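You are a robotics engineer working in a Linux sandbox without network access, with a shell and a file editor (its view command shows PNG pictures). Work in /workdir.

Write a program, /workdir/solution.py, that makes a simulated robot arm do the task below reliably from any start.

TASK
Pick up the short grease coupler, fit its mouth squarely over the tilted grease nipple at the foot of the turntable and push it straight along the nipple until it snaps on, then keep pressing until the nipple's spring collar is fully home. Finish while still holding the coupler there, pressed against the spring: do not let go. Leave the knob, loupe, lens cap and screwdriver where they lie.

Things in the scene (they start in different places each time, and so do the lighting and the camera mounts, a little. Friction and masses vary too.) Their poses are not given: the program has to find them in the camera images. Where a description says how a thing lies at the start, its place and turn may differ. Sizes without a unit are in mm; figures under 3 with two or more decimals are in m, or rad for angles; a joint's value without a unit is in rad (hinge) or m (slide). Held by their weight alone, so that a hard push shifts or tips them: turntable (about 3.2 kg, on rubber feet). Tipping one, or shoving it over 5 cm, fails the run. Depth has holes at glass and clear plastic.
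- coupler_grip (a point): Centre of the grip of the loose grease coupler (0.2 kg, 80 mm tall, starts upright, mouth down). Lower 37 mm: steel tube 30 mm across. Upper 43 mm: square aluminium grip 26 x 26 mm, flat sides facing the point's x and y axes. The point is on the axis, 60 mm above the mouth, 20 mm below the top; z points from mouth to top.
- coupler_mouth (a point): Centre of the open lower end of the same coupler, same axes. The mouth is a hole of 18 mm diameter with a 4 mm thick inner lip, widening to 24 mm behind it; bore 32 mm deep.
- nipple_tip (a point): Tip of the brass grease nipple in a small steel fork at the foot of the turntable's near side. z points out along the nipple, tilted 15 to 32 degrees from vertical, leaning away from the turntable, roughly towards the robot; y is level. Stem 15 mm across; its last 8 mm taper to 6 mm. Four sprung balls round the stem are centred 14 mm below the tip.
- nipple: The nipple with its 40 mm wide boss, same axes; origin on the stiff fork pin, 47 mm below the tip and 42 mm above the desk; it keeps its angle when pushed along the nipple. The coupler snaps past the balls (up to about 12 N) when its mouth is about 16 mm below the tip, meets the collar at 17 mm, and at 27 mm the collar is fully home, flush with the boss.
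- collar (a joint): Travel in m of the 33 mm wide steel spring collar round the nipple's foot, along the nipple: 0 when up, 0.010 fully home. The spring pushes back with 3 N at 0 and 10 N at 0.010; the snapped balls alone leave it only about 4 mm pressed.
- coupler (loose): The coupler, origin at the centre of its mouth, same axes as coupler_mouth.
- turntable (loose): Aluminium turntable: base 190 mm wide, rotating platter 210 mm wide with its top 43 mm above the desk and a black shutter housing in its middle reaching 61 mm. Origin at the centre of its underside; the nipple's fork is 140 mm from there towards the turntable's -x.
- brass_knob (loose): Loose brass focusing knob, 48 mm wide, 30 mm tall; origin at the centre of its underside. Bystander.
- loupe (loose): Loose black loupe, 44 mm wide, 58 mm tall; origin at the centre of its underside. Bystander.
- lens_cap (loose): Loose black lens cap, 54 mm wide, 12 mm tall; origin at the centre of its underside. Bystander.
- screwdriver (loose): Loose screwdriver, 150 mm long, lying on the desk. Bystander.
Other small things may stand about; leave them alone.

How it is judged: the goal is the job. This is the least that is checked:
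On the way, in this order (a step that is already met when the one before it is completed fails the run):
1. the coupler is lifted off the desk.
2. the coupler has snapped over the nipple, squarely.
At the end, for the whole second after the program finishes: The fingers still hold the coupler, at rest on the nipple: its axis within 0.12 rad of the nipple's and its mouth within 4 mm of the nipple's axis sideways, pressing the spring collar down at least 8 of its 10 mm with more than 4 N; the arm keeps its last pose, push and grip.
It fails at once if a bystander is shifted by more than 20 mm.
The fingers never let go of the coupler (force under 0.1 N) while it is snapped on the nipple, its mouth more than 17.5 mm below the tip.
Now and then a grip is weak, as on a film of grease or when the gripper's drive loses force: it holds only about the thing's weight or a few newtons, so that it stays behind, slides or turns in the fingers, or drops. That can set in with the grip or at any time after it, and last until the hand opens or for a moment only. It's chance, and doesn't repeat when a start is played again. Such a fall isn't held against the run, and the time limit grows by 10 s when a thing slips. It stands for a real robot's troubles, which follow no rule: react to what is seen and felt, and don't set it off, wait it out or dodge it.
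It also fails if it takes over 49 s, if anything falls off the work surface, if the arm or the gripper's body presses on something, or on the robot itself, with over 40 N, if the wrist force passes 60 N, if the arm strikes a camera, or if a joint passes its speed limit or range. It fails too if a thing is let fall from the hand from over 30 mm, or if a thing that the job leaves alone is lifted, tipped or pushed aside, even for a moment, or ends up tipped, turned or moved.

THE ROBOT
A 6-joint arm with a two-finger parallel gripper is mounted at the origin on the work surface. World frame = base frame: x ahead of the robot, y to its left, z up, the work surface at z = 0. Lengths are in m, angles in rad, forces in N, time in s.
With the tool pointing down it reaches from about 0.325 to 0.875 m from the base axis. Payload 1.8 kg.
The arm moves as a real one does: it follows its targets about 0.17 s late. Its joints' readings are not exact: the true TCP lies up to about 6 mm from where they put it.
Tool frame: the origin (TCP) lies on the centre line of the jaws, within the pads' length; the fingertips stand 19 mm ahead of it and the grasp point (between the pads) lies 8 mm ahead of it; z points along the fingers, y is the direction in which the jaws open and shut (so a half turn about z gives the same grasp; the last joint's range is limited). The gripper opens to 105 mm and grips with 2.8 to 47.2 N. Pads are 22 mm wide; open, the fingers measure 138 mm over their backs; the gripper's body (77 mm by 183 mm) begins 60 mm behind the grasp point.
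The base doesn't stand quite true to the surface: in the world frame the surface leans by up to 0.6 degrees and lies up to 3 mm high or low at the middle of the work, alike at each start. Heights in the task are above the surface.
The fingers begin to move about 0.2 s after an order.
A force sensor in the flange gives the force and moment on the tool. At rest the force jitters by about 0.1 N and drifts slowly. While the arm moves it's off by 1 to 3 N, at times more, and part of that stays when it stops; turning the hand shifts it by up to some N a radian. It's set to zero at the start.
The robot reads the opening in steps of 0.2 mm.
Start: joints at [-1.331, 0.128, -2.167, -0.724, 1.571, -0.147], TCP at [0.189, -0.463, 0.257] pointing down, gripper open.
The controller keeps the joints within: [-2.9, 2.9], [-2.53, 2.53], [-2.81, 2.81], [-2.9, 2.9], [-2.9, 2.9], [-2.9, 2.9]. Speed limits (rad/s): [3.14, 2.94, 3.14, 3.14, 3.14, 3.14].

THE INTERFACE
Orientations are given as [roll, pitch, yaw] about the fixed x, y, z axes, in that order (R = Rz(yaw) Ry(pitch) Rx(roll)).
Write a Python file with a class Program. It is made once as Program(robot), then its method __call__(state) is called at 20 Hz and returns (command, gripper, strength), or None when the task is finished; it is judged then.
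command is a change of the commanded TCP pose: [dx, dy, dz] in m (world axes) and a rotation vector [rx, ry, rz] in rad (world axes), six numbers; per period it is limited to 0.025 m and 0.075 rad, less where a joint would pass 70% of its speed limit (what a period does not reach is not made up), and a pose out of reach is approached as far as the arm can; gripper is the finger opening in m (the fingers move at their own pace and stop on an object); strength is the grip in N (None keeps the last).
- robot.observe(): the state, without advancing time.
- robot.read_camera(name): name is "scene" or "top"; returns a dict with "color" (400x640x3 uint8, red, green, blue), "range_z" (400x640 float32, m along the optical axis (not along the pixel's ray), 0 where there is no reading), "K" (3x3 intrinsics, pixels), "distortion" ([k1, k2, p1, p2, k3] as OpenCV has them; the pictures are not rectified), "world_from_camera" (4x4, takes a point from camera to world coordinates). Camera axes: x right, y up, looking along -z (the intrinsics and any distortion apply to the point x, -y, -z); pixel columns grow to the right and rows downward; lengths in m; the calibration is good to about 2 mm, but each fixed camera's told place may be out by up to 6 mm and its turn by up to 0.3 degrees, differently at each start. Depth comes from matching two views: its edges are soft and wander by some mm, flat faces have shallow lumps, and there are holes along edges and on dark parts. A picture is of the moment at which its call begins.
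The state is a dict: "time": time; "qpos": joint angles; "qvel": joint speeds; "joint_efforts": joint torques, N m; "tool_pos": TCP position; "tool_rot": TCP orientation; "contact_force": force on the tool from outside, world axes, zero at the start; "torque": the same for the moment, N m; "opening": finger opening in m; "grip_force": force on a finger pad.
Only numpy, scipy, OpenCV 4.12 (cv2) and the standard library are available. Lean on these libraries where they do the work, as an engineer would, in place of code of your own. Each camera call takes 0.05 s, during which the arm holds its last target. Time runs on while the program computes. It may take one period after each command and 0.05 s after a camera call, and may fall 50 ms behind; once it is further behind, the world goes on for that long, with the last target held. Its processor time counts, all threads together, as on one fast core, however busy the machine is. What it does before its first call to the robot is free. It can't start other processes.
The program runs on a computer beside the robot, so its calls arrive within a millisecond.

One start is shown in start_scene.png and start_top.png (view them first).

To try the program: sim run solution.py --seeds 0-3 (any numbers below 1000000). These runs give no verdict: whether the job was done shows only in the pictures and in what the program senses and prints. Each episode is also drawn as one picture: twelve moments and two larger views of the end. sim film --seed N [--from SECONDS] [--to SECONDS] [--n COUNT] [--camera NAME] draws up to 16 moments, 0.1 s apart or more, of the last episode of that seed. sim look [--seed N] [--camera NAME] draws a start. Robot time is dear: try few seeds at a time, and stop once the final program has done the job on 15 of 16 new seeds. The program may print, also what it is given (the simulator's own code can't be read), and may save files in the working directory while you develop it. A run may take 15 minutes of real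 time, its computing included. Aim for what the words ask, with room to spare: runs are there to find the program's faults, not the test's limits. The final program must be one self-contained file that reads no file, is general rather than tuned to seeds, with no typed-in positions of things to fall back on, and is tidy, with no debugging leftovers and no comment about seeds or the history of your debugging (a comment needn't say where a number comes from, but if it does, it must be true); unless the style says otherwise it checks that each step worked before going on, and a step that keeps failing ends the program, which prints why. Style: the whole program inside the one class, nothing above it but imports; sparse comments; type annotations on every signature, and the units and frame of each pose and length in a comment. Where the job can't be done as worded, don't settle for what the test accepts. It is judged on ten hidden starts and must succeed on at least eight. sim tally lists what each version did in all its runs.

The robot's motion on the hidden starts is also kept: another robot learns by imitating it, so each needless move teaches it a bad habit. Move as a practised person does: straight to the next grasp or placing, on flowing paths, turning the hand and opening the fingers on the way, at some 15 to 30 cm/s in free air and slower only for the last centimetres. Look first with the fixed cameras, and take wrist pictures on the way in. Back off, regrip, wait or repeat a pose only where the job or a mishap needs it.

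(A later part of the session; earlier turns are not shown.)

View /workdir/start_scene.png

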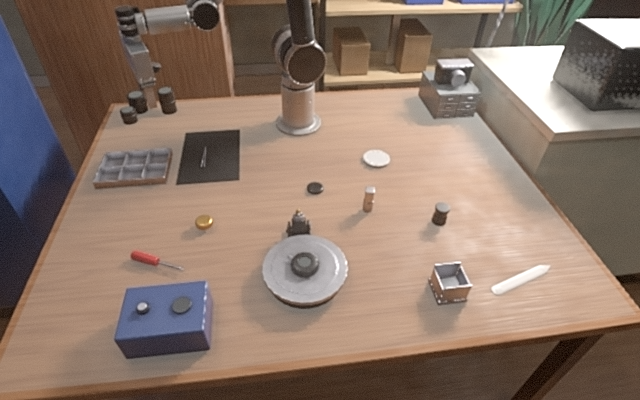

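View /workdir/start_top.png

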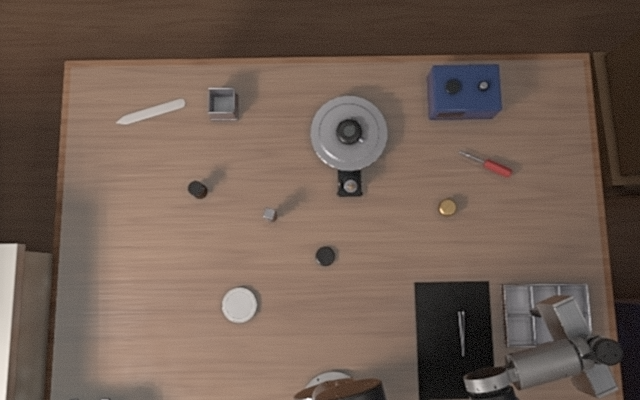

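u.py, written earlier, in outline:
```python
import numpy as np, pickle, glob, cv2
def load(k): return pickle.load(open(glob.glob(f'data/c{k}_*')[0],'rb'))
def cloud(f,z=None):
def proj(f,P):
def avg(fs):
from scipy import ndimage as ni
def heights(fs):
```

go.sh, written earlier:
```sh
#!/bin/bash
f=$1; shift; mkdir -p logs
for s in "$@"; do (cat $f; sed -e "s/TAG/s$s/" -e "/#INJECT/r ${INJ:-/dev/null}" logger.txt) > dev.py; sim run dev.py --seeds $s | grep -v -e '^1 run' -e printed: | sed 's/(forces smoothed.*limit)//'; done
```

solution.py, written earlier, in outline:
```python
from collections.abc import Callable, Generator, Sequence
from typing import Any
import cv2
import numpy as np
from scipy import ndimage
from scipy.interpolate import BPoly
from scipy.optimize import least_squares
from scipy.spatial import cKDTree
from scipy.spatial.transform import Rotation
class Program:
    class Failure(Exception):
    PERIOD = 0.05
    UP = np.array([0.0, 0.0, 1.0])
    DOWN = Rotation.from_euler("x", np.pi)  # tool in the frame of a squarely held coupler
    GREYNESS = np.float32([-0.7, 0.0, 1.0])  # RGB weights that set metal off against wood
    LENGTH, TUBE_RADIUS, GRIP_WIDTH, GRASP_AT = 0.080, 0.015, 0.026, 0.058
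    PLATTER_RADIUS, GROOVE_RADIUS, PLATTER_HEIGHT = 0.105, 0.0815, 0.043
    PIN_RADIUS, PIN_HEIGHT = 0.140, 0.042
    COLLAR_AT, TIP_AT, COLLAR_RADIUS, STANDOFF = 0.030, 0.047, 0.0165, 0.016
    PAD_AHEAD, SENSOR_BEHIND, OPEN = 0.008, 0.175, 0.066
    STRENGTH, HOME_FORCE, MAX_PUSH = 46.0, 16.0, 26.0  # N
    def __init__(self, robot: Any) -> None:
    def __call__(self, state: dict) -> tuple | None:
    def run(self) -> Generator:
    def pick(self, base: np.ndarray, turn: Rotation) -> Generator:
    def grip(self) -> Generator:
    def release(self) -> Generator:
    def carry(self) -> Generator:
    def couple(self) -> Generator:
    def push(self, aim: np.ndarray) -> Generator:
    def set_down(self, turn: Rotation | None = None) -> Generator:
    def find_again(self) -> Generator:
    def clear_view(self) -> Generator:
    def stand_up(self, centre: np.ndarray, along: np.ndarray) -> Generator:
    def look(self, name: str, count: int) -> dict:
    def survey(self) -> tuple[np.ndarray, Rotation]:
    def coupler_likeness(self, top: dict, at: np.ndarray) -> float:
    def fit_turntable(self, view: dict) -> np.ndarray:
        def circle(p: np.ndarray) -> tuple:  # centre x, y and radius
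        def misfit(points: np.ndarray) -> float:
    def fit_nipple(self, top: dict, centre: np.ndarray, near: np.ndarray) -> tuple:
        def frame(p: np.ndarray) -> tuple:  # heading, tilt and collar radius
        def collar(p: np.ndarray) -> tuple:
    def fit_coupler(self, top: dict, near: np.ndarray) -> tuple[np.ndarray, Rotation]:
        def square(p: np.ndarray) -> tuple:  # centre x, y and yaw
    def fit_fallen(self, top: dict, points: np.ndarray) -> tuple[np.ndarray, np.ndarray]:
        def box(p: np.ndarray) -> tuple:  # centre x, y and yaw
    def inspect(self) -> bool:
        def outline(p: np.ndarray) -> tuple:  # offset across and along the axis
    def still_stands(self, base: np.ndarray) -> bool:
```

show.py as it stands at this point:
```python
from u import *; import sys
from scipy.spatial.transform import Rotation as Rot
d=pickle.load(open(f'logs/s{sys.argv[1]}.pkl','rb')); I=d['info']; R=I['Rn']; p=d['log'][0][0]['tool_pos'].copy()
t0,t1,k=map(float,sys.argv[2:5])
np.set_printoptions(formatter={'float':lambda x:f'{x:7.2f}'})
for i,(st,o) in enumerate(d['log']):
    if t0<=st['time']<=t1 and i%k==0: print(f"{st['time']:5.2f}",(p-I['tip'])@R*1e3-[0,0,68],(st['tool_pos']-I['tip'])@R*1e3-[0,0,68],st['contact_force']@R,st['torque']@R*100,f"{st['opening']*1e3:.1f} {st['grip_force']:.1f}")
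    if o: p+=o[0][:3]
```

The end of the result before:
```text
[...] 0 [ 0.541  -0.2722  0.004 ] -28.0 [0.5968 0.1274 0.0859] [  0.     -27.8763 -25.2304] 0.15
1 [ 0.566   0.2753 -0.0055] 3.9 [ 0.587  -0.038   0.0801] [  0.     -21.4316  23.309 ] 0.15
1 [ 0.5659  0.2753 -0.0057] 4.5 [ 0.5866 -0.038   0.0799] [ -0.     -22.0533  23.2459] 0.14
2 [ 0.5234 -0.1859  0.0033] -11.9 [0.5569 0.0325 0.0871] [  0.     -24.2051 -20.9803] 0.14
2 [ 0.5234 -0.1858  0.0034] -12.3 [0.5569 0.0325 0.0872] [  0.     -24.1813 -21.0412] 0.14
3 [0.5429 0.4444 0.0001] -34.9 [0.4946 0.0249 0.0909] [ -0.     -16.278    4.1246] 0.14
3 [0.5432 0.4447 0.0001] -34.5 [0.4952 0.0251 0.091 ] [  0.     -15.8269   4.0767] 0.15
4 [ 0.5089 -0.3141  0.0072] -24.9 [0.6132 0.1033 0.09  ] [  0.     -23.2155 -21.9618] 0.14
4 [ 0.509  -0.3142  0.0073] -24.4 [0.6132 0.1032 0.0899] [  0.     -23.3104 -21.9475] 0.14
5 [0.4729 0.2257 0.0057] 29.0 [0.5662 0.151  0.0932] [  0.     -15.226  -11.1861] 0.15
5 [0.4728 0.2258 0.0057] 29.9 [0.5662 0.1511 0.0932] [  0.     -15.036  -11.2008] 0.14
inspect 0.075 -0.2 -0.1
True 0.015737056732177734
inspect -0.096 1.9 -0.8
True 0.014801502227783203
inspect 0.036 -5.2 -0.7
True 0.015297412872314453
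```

```bash
cd /workdir; sed -i "s/\*1e3-\[0,0,68\]/*1e3+I['mh']*[1e3,-1e3,-1e3]/g" show.py; ./go.sh solution.py 0 2 4 5 6; python3 show.py 0 5.5 30 3
```

```text
seed 0: ran (11.94 s, 0.09 s of it while the program computed)
  peaks : {'wrist_N': 27.44, 'joint_speed': 0.35}
    inspect 0.107 -0.2 -1.0
    push 9.59 home [12.7 -6. ] mouth [ -2.   -1.  -26.2]
    The coupler is on the nipple and pressed home.
    nip [0.597 0.127 0.086] [-27.5 -25.2] endF [-6.4 -3.6 28.3] [-6.8 -3.9 28.4] min 28.1 weak [] [] qmax [1.33 0.86 2.33 1.87 1.57 0.6 ]
seed 0 drawn, picture: /workdir/pics/film_10_0.png
seed 2: ran (11.48 s, 0.08 s of it while the program computed)
  peaks : {'wrist_N': 34.55, 'joint_speed': 0.46}
    inspect -0.003 2.1 -2.4
    push 9.13 home [10.  -1.5] mouth [  0.5  -0.3 -26.4]
    The coupler is on the nipple and pressed home.
    nip [0.557 0.032 0.087] [-24.2 -21. ] endF [-8.9 -2.9 34.1] [-8.8 -3.2 34.4] min 34.1 weak [] [] qmax [1.33 0.82 2.44 2.02 1.58 0.34]
seed 2 drawn, picture: /workdir/pics/film_11_2.png
seed 4: ran (13.67 s, 0.07 s of it while the program computed)
  peaks : {'wrist_N': 30.54, 'joint_speed': 0.28}
    inspect 0.21 -4.3 -2.9
    push 7.38 missed [-5.1 -6.5] mouth [ 1.3  2.  -2.2]
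    The lip met the nipple's tip: moving over.
    push 11.32 home [18.4 -0.3] mouth [ -4.2  -2.8 -28.2]
    The coupler is on the nipple and pressed home.
    nip [0.613 0.103 0.09 ] [-22.9 -21.9] endF [-8.5 -3.8 31.7] [-8.7 -3.9 31.6] min 31.3 weak [] [] qmax [1.33 0.81 2.29 1.74 1.57 0.49]
seed 4 drawn, picture: /workdir/pics/film_12_4.png
seed 5: ran (12.39 s, 0.09 s of it while the program computed)
  peaks : {'wrist_N': 31.02, 'joint_speed': 0.31}
    inspect 0.073 -2.0 -3.3
    push 10.04 home [11.2 -2.4] mouth [ -2.8  -1.  -28.2]
    The coupler is on the nipple and pressed home.
    nip [0.566 0.151 0.093] [-15.  -11.2] endF [-7.3 -1.2 32.5] [-7.3 -1.5 32.4] min 32.1 weak [] [] qmax [1.33 0.68 2.61 1.58 1.57 0.4 ]
seed 5 drawn, picture: /workdir/pics/film_13_5.png
seed 6: ran (13.94 s, 0.09 s of it while the program computed)
  peaks : {'wrist_N': 29.63, 'joint_speed': 0.62}
    inspect -0.019 -4.1 -2.4
    push 11.59 home [12.4  0.6] mouth [  0.3  -3.3 -27. ]
    The coupler is on the nipple and pressed home.
    nip [0.461 0.04  0.085] [-30.   -6.5] endF [-8.4  0.7 30.2] [-8.3  0.6 29.9] min 29.9 weak [] [] qmax [1.33 1.13 2.77 2.75 1.57 1.36]
seed 6 drawn, picture: /workdir/pics/film_14_6.png
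 5.59 [   2.18   -5.17   22.97] [  12.43  -20.70   31.92] [  -6.36   -3.10   -2.15] [  -9.27   70.80    2.99] 25.7 45.9
 5.74 [   0.11   -0.38   16.78] [   5.10   -7.24   25.36] [  -5.04   -2.91   -2.74] [  -8.51   72.85    3.59] 25.7 45.9
 5.89 [   0.02   -0.17   14.96] [   0.66   -2.10   17.57] [  -5.55   -3.63   -3.14] [  -9.03   71.08    1.95] 25.7 45.9
 6.04 [   0.02   -0.17   14.96] [  -0.42   -1.45   14.43] [  -5.57   -3.26   -3.26] [ -10.91   72.64    2.71] 25.7 45.9
 6.24 [  -0.00   -0.00   11.21] [   0.70   -0.77   14.95] [  -6.13   -3.17   -2.93] [ -12.23   71.06    3.21] 25.7 45.9
 6.39 [   0.00    0.00    7.46] [   0.54    0.04   12.39] [  -5.46   -3.55   -3.11] [ -11.68   69.48    3.28] 25.7 45.9
 6.54 [  -0.00   -0.00    4.13] [  -0.49    0.71    8.46] [  -5.86   -3.55   -2.96] [ -12.08   70.94    2.22] 25.7 45.9
 6.69 [  -0.00   -0.00    1.55] [  -0.97    1.44    5.51] [  -5.46   -2.96   -3.02] [ -11.40   72.21    2.66] 25.7 45.9
 6.84 [  -0.00   -0.00   -0.46] [  -1.06    1.84    3.19] [  -6.08   -3.07   -3.03] [  -9.48   74.62    4.23] 25.7 45.9
 6.99 [  -0.00    0.00   -2.26] [  -0.03    0.61    0.73] [  -5.52   -3.02   -3.02] [ -11.92   70.32    4.91] 25.7 45.9
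 7.14 [  -0.00   -0.00   -4.06] [   0.55   -0.09   -1.34] [  -5.61   -3.07   -2.60] [ -10.64   72.59    1.56] 25.7 45.9
 7.29 [   0.00    0.00   -5.86] [   0.69   -0.34   -3.28] [  -6.44   -2.98   -2.96] [  -9.57   78.27    2.80] 25.7 45.9
 7.44 [  -0.09   -0.01   -7.66] [   0.27   -0.35   -5.22] [  -8.41   -3.62   -1.04] [ -21.65  130.61    4.22] 25.7 45.9
 7.59 [  -0.77   -0.08   -9.46] [  -0.32   -0.41   -7.10] [ -10.42   -4.53    1.39] [ -49.37  191.97    3.17] 25.7 45.9
 7.74 [  -1.17   -0.15  -11.26] [  -1.02   -0.66   -9.24] [  -9.71   -3.55   -2.25] [ -24.83  167.57    4.34] 25.7 45.9
 7.89 [  -2.04   -0.51  -13.06] [  -0.95   -0.52  -10.30] [ -12.23   -6.74    8.55] [-106.50  244.57    3.67] 25.7 45.9
 8.04 [  -3.24   -1.42  -14.86] [  -1.32   -0.47  -11.16] [ -12.26   -6.55    8.33] [-100.78  231.15    2.94] 25.7 45.9
 8.19 [  -3.49   -1.43  -16.66] [  -1.97   -0.95  -12.84] [  -9.87   -4.78    6.97] [ -59.37  181.43    1.85] 25.7 45.9
 8.34 [  -3.83   -1.39  -18.46] [  -2.64   -1.38  -15.48] [  -8.88   -3.70    1.68] [ -19.21  151.21    3.33] 25.7 45.9
 8.49 [  -4.16   -1.44  -20.26] [  -2.77   -1.41  -17.27] [  -7.88   -2.97    0.10] [  -8.57  124.18    4.17] 25.7 45.9
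 8.64 [  -4.09   -1.25  -22.06] [  -2.90   -1.55  -19.31] [  -7.08   -2.49   -1.56] [  14.34   94.20    3.03] 25.7 45.9
 8.79 [  -4.19   -1.29  -23.86] [  -2.68   -1.49  -20.76] [  -6.72   -3.21    2.76] [ -17.89   92.52    1.80] 25.7 45.9
 8.94 [  -4.17   -1.30  -25.66] [  -2.65   -1.48  -22.46] [  -6.47   -3.56    4.06] [ -18.50   80.67    2.15] 25.7 45.9
 9.09 [  -4.15   -1.29  -27.46] [  -2.67   -1.51  -24.33] [  -6.33   -3.43    5.87] [ -12.70   70.32    3.17] 25.7 45.9
 9.24 [  -4.15   -1.29  -29.26] [  -2.61   -1.48  -26.03] [  -8.21   -4.28   12.83] [ -42.47  105.07    1.52] 25.7 45.9
 9.39 [  -4.15   -1.29  -29.26] [  -2.09   -1.07  -26.17] [ -11.51   -6.24   24.18] [-102.33  170.82   -1.49] 25.7 45.9
 9.54 [  -4.15   -1.29  -29.26] [  -1.99   -0.96  -26.18] [ -12.05   -6.77   24.97] [-116.12  186.68   -2.09] 25.7 45.9
 9.69 [  -4.15   -1.29  -29.26] [  -1.97   -0.97  -26.20] [ -12.07   -6.52   25.14] [-116.60  190.17   -2.20] 25.7 45.9
 9.84 [  -4.15   -1.29  -29.26] [  -1.97   -0.97  -26.19] [ -11.90   -7.18   25.28] [-118.26  189.24   -1.64] 25.7 45.9
 9.99 [  -4.15   -1.29  -29.26] [  -1.99   -0.97  -26.20] [ -12.09   -6.90   25.30] [-117.06  190.38   -2.74] 25.7 45.9
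10.14 [  -4.15   -1.29  -29.26] [  -1.96   -0.96  -26.17] [ -12.33   -6.99   25.46] [-117.41  188.20   -0.45] 25.7 45.9
10.29 [  -4.15   -1.29  -29.26] [  -1.97   -0.96  -26.19] [ -12.01   -7.21   25.13] [-118.40  189.74   -0.80] 25.7 45.9
10.44 [  -4.15   -1.29  -29.26] [  -1.98   -0.99  -26.21] [ -12.06   -6.84   25.51] [-117.69  190.41   -2.20] 25.7 45.9
10.59 [  -4.15   -1.29  -29.26] [  -1.96   -0.96  -26.19] [ -11.85   -6.74   25.29] [-117.40  190.27   -1.38] 25.7 45.9
```

```bash
cd /workdir; cat > kin.py <<'E'
from u import *
from scipy.spatial.transform import Rotation as Rot
from scipy.optimize import least_squares
S=[s for k in range(7) for s,o in pickle.load(open(f'logs/s{k}.pkl','rb'))['log'][:200:4]]
q=np.array([s['qpos'] for s in S]); P=np.array([s['tool_pos'] for s in S]); Z=Rot.from_euler('xyz',[s['tool_rot'] for s in S]).apply([0,0,1])
def fk(p,sg):
    a=-q[:,1]*sg; b=a-q[:,2]; c=b+q[:,3]
    r=p[0]*np.sin(a)+p[1]*np.sin(b)+p[2]*np.sin(c); z=p[3]+p[0]*np.cos(a)+p[1]*np.cos(b)+p[2]*np.cos(c)
    return Rot.from_euler('z',q[:,:1]).apply(np.c_[r,r*0+p[4],z])+Z*p[5]
for sg in (1,-1):
    r=least_squares(lambda p:(fk(p,sg)-P).ravel(),np.ones(6)*.2); print(r.x,abs(r.fun).max())
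for s,o in pickle.load(open('logs/s6.pkl','rb'))['log'][100:220:6]: print(round(s['time'],2),s['qpos'],s['tool_pos'])
E
python3 kin.py
cat > d.py <<'E'
from u import *; from solution import Program; import sys
class Fake:
    def __init__(s,d): s.d=d
    def read_camera(s,n): return s.d[n].pop(0)
    def observe(s): return s.st
np.set_printoptions(formatter={'float':lambda x:f'{x:5.1f}'}); ims=[]
for k in map(int,sys.argv[1:]):
    d=pickle.load(open(f'logs/s{k}.pkl','rb')); sc=[(s,f) for n,s,f in d['pics'] if n=='scene']; j=2 if 'mh' in d['info'] else 4
    F=Fake(dict(top=[f for n,s,f in d['pics'] if n=='top'],scene=[sc[i][1] for i in (0,1,j)])); st=sc[j][0]
    p=Program(F); p.survey(); v=p.look('scene',1); R=p.nipple.as_matrix()
    L=np.array([(s['tool_pos']-p.tip)@R for s,o in d['log'] if s['time']>st['time']]); e=L[np.argmax(L[:,2]<L[-1,2]+.003)]
    true=((st['tool_pos']-p.tip)@R-e)[:2]*1e3
    m=st['tool_pos']+p.shift-R[:,2]*.066; Q=(v['points']-m)@R*1e3; near=(abs(Q[...,0])<35)
    prof=np.array([np.median(Q[near&(abs(Q[...,1]-true[1])<7)&(abs(Q[...,2]-z)<4)][:,0]) for z in range(8,80,8)])
    body=np.median(Q[(abs(Q[...,0]-38)<20)&(abs(Q[...,1])<70)&(abs(Q[...,2]-160)<25)][:,0])-38.5
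    N=(p.first['scene']['points']-p.tip-p.shift)@R*1e3; boss=np.median(N[(abs(N[...,0]-15)<20)&(abs(N[...,1])<9)&(abs(N[...,2]+40)<10)][:,0])
    print(k,'true',true,'prof',prof,'body %.1f boss %.1f'%(body,boss))
    u,w=proj(v,m)[0].round().astype(int); ims.append(cv2.resize(v['color'][w-45:w+25,u-22:u+22,::-1],None,fx=6,fy=6,interpolation=cv2.INTER_CUBIC))
cv2.imwrite('o.png',np.hstack(ims).clip(0,255).astype('u1'))
E
python3 d.py 0 1 2 3 4 5 6
cat > rock.txt <<'E'
    def run(s):
        yield from super().run()
        m=s.mouth_at_nipple(s.state['tool_pos']); m[0]-=.0006; R0=s.nipple; out=[]
        seq=[(a,0) for a in np.interp(range(100),[0,10,32,78,100],[0,0,-5,5,0])]
        for i,(a,b) in enumerate(seq):
            w=s.wrench()-s._f0; m[:2]+=5e-5*w[:2]; m[2]+=np.clip((w[2]-8)*3e-5,-2e-4,2e-4)
            e=(R0.inv()*s.tool_pose()[1]*s.turn_in_hand).as_rotvec(True)
            out.append([e[1],(-w[4]-.25*w[0])/w[2]*1e3,w[0],w[2]])
            yield s.step(*s.tool_for(s.tip+R0.apply(m),R0*Rotation.from_euler('yx',[a,b],True)))
        print(np.array(out).reshape(-1,5,4).mean(1).round(1).T.tolist())
E
INJ=rock.txt ./go.sh solution.py 7 8 9
```

View /workdir/o.png

```text
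[-0.6039  0.118   0.1001  0.7007  0.0689  0.1054] 0.38793577323153017
[0.3937 0.3212 0.2038 0.277  0.0731 0.1972] 3.608224830031759e-16
5.34 [ 0.5976  0.8816 -1.6555 -0.9677  1.5687  1.3642] [0.5298 0.4485 0.0662]
5.64 [ 0.5976  0.881  -1.6556 -0.9665  1.5688  1.3642] [0.5297 0.4484 0.0663]
5.94 [ 0.5975  0.785  -1.6659 -0.8869  1.5688  1.3611] [0.5279 0.4471 0.1121]
6.24 [ 0.5544  0.6029 -1.8311 -0.8842  1.5429  1.2744] [0.5084 0.3943 0.1644]
6.54 [ 0.4916  0.475  -2.0962 -1.1144  1.4555  1.0541] [0.4859 0.3174 0.1853]
6.84 [ 0.4049  0.4596 -2.382  -1.5607  1.3807  0.7328] [0.464  0.2379 0.1957]
7.14 [ 0.2579  0.6301 -2.6139 -2.1299  1.3945  0.395 ] [0.4423 0.1565 0.1912]
7.44 [ 0.0901  0.8421 -2.7346 -2.5285  1.4704  0.1767] [0.4262 0.0921 0.1796]
7.74 [-0.0203  0.972  -2.7672 -2.7027  1.5242  0.0765] [0.4213 0.0554 0.1676]
8.04 [-0.0518  1.0216 -2.7672 -2.7444  1.5399  0.0517] [0.4202 0.0453 0.1582]
8.39 [-0.0543  1.0296 -2.76   -2.7467  1.5404  0.0553] [0.4219 0.0443 0.1561]
8.69 [-0.0476  1.0476 -2.739  -2.7423  1.5367  0.059 ] [0.4258 0.0462 0.149 ]
8.99 [-0.0455  1.0583 -2.7273 -2.7405  1.5363  0.0591] [0.428  0.0469 0.145 ]
9.29 [-0.0455  1.0673 -2.7179 -2.7398  1.5363  0.0591] [0.4298 0.0468 0.1417]
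9.59 [-0.0455  1.0761 -2.7089 -2.7391  1.5362  0.0591] [0.4315 0.0467 0.1385]
9.89 [-0.0455  1.0862 -2.7004 -2.7389  1.5353  0.0591] [0.4328 0.0465 0.1348]
10.19 [-0.0456  1.096  -2.6919 -2.7388  1.5342  0.0573] [0.4341 0.0461 0.1312]
10.49 [-0.0493  1.1059 -2.6832 -2.7386  1.5384  0.0509] [0.4357 0.0453 0.1276]
10.79 [-0.0554  1.1147 -2.6747 -2.743   1.5426  0.0491] [0.4378 0.0434 0.1257]
11.09 [-0.0566  1.1241 -2.6656 -2.7448  1.5426  0.049 ] [0.4395 0.0427 0.1228]
0 true [  2.3   0.0] prof [ 11.7  14.8  13.3  12.5  13.8  10.2  10.4  12.6  13.0] body -14.8 boss 18.8
1 true [ -1.0   2.6] prof [  4.4   5.5   5.7   6.4   8.8  11.6  11.4  11.2   4.5] body -18.5 boss 18.5
2 true [  0.2   1.5] prof [  5.5   9.3   9.5   9.0   9.7  11.2  11.2  10.3   8.5] body -15.6 boss 17.8
3 true [ -0.2  -2.9] prof [  4.3   9.6  11.8  10.5  10.1   9.5  12.1  10.5   8.1] body -17.0 boss 19.3
4 true [  5.0  -2.1] prof [ 16.6  15.7  17.1  16.1  15.9  16.1  17.0  16.8  15.2] body -15.4 boss 19.2
5 true [  2.0  -0.7] prof [ 13.7  13.1  12.3  12.2  13.8  14.1  14.9  15.5  12.9] body -14.8 boss 16.9
6 true [  0.9   0.4] prof [  4.5   9.7  10.8  10.6   7.6   8.9  10.1  13.0   6.3] body -15.9 boss 17.8
seed 7: ran (17.01 s, 0.06 s of it while the program computed)
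  peaks : {'wrist_N': 27.54, 'joint_speed': 0.26}
    inspect 0.041 -0.4 -3.7
    push 9.66 home [-4.  -5.9] mouth [  1.1   0.  -25.6]
    The coupler is on the nipple and pressed home.
    [[-0.6, -0.5, -0.5, -0.9, -2.0, -3.3, -4.6, -5.2, -4.5, -3.4, -2.0, -0.8, 0.3, 1.5, 2.6, 3.6, 4.4, 3.7, 2.7, 1.3], [-2.6, -2.3, 7.4, 5.1, 8.2, 1.2, -1.4, -1.9, -10.3, -3.6, -9.3, -0.1, 3.6, 15.1, 12.8, 11.1, 12.0, 16.3, 22.8, 15.1], [-4.8, -2.0, -3.1, -7.2, -7.4, -3.3, 0.4, 1.4, 7.3, 7.9, 4.0, 1.7, 0.8, 0.1, 0.2, 0.2, -0.9, -5.5, -7.5, -3.7], [26.4, 11.4, 9.2, 8.1, 9.0, 7.5, 8.3, 8.5, 8.9, 9.2, 9.5, 9.1, 8.9, 9.0, 8.6, 8.5, 8.4, 7.4, 8.4, 6.9]]
    nip [0.476 0.182 0.087] [-19.7 -13.9] endF [-2.7  1.2  7.1] [ 3.1 -1.3  5.9] min 5.9 weak [(3.26, 30)] [(3.46, 24)] qmax [1.33 0.81 2.57 2.11 1.57 0.54]
seed 7 drawn, picture: /workdir/pics/film_15_7.png
seed 8: ran (17.87 s, 0.07 s of it while the program computed)
  peaks : {'wrist_N': 34.23, 'joint_speed': 0.49}
    inspect -0.054 -5.2 -3.1
    push 10.53 home [12.7  1.1] mouth [  0.5  -1.6 -26.1]
    The coupler is on the nipple and pressed home.
    [[-0.6, -0.6, -0.5, -1.1, -2.3, -3.6, -4.6, -5.2, -4.5, -3.4, -2.1, -0.8, 0.3, 1.5, 2.6, 3.7, 4.4, 3.8, 2.6, 1.3], [16.9, 18.3, 16.8, 28.8, 11.3, -2.5, 9.6, -0.4, -6.5, -19.1, 2.7, 21.2, 18.4, 16.0, 13.4, 4.8, 6.9, 24.0, 21.0, 14.5], [-9.1, -6.6, -0.2, -5.2, -3.2, 0.1, 0.1, 1.6, 5.0, 8.6, 4.6, 1.3, 0.5, 0.3, 0.2, 0.3, -1.2, -6.3, -6.2, -2.9], [34.5, 19.9, 13.5, 7.2, 8.3, 8.4, 8.3, 9.3, 8.9, 6.7, 9.2, 9.0, 9.0, 8.7, 8.7, 8.5, 8.2, 7.8, 7.9, 7.6]]
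    nip [ 0.563 -0.017  0.083] [-27.8  14.2] endF [-1.7 -0.8  8.5] [4.3 2.8 6. ] min 5.8 weak [] [] qmax [1.33 0.97 2.54 2.32 1.85 0.48]
seed 8 drawn, picture: /workdir/pics/film_16_8.png
seed 9: ran (19.69 s, 0.09 s of it while the program computed)
  peaks : {'wrist_N': 28.83, 'joint_speed': 0.33}
    inspect -0.086 -0.8 -4.2
    push 12.34 home [-2.7  1.3] mouth [  1.8  -1.2 -27. ]
    The coupler is on the nipple and pressed home.
    [[-0.5, -0.4, -0.4, -0.9, -2.1, -3.3, -4.5, -5.0, -4.4, -3.3, -1.9, -0.7, 0.5, 1.6, 2.7, 3.7, 4.5, 4.0, 2.8, 1.4], [-0.4, -1.2, 1.7, 10.4, 6.4, -2.3, -3.1, -1.0, -17.1, -15.6, -7.2, -6.3, 20.3, 10.3, 14.0, 15.4, 9.3, 40.0, 29.9, 19.4], [-5.0, -4.1, -3.2, -5.5, -3.7, -0.4, 0.5, 1.5, 6.9, 8.8, 3.8, 1.7, 0.1, 0.3, 0.1, -0.0, -0.6, -7.7, -9.7, -4.7], [29.3, 16.0, 10.4, 8.8, 9.3, 8.5, 8.7, 9.4, 8.1, 8.6, 9.4, 8.8, 8.5, 8.6, 8.5, 8.6, 8.4, 6.5, 7.3, 7.3]]
    nip [ 0.542 -0.101  0.086] [-27.3  14.7] endF [-2.9 -0.5  6.8] [7.1 2.6 5.6] min 5.6 weak [] [] qmax [1.33 0.91 2.64 2.22 1.94 0.67]
seed 9 drawn, picture: /workdir/pics/film_17_9.png
```

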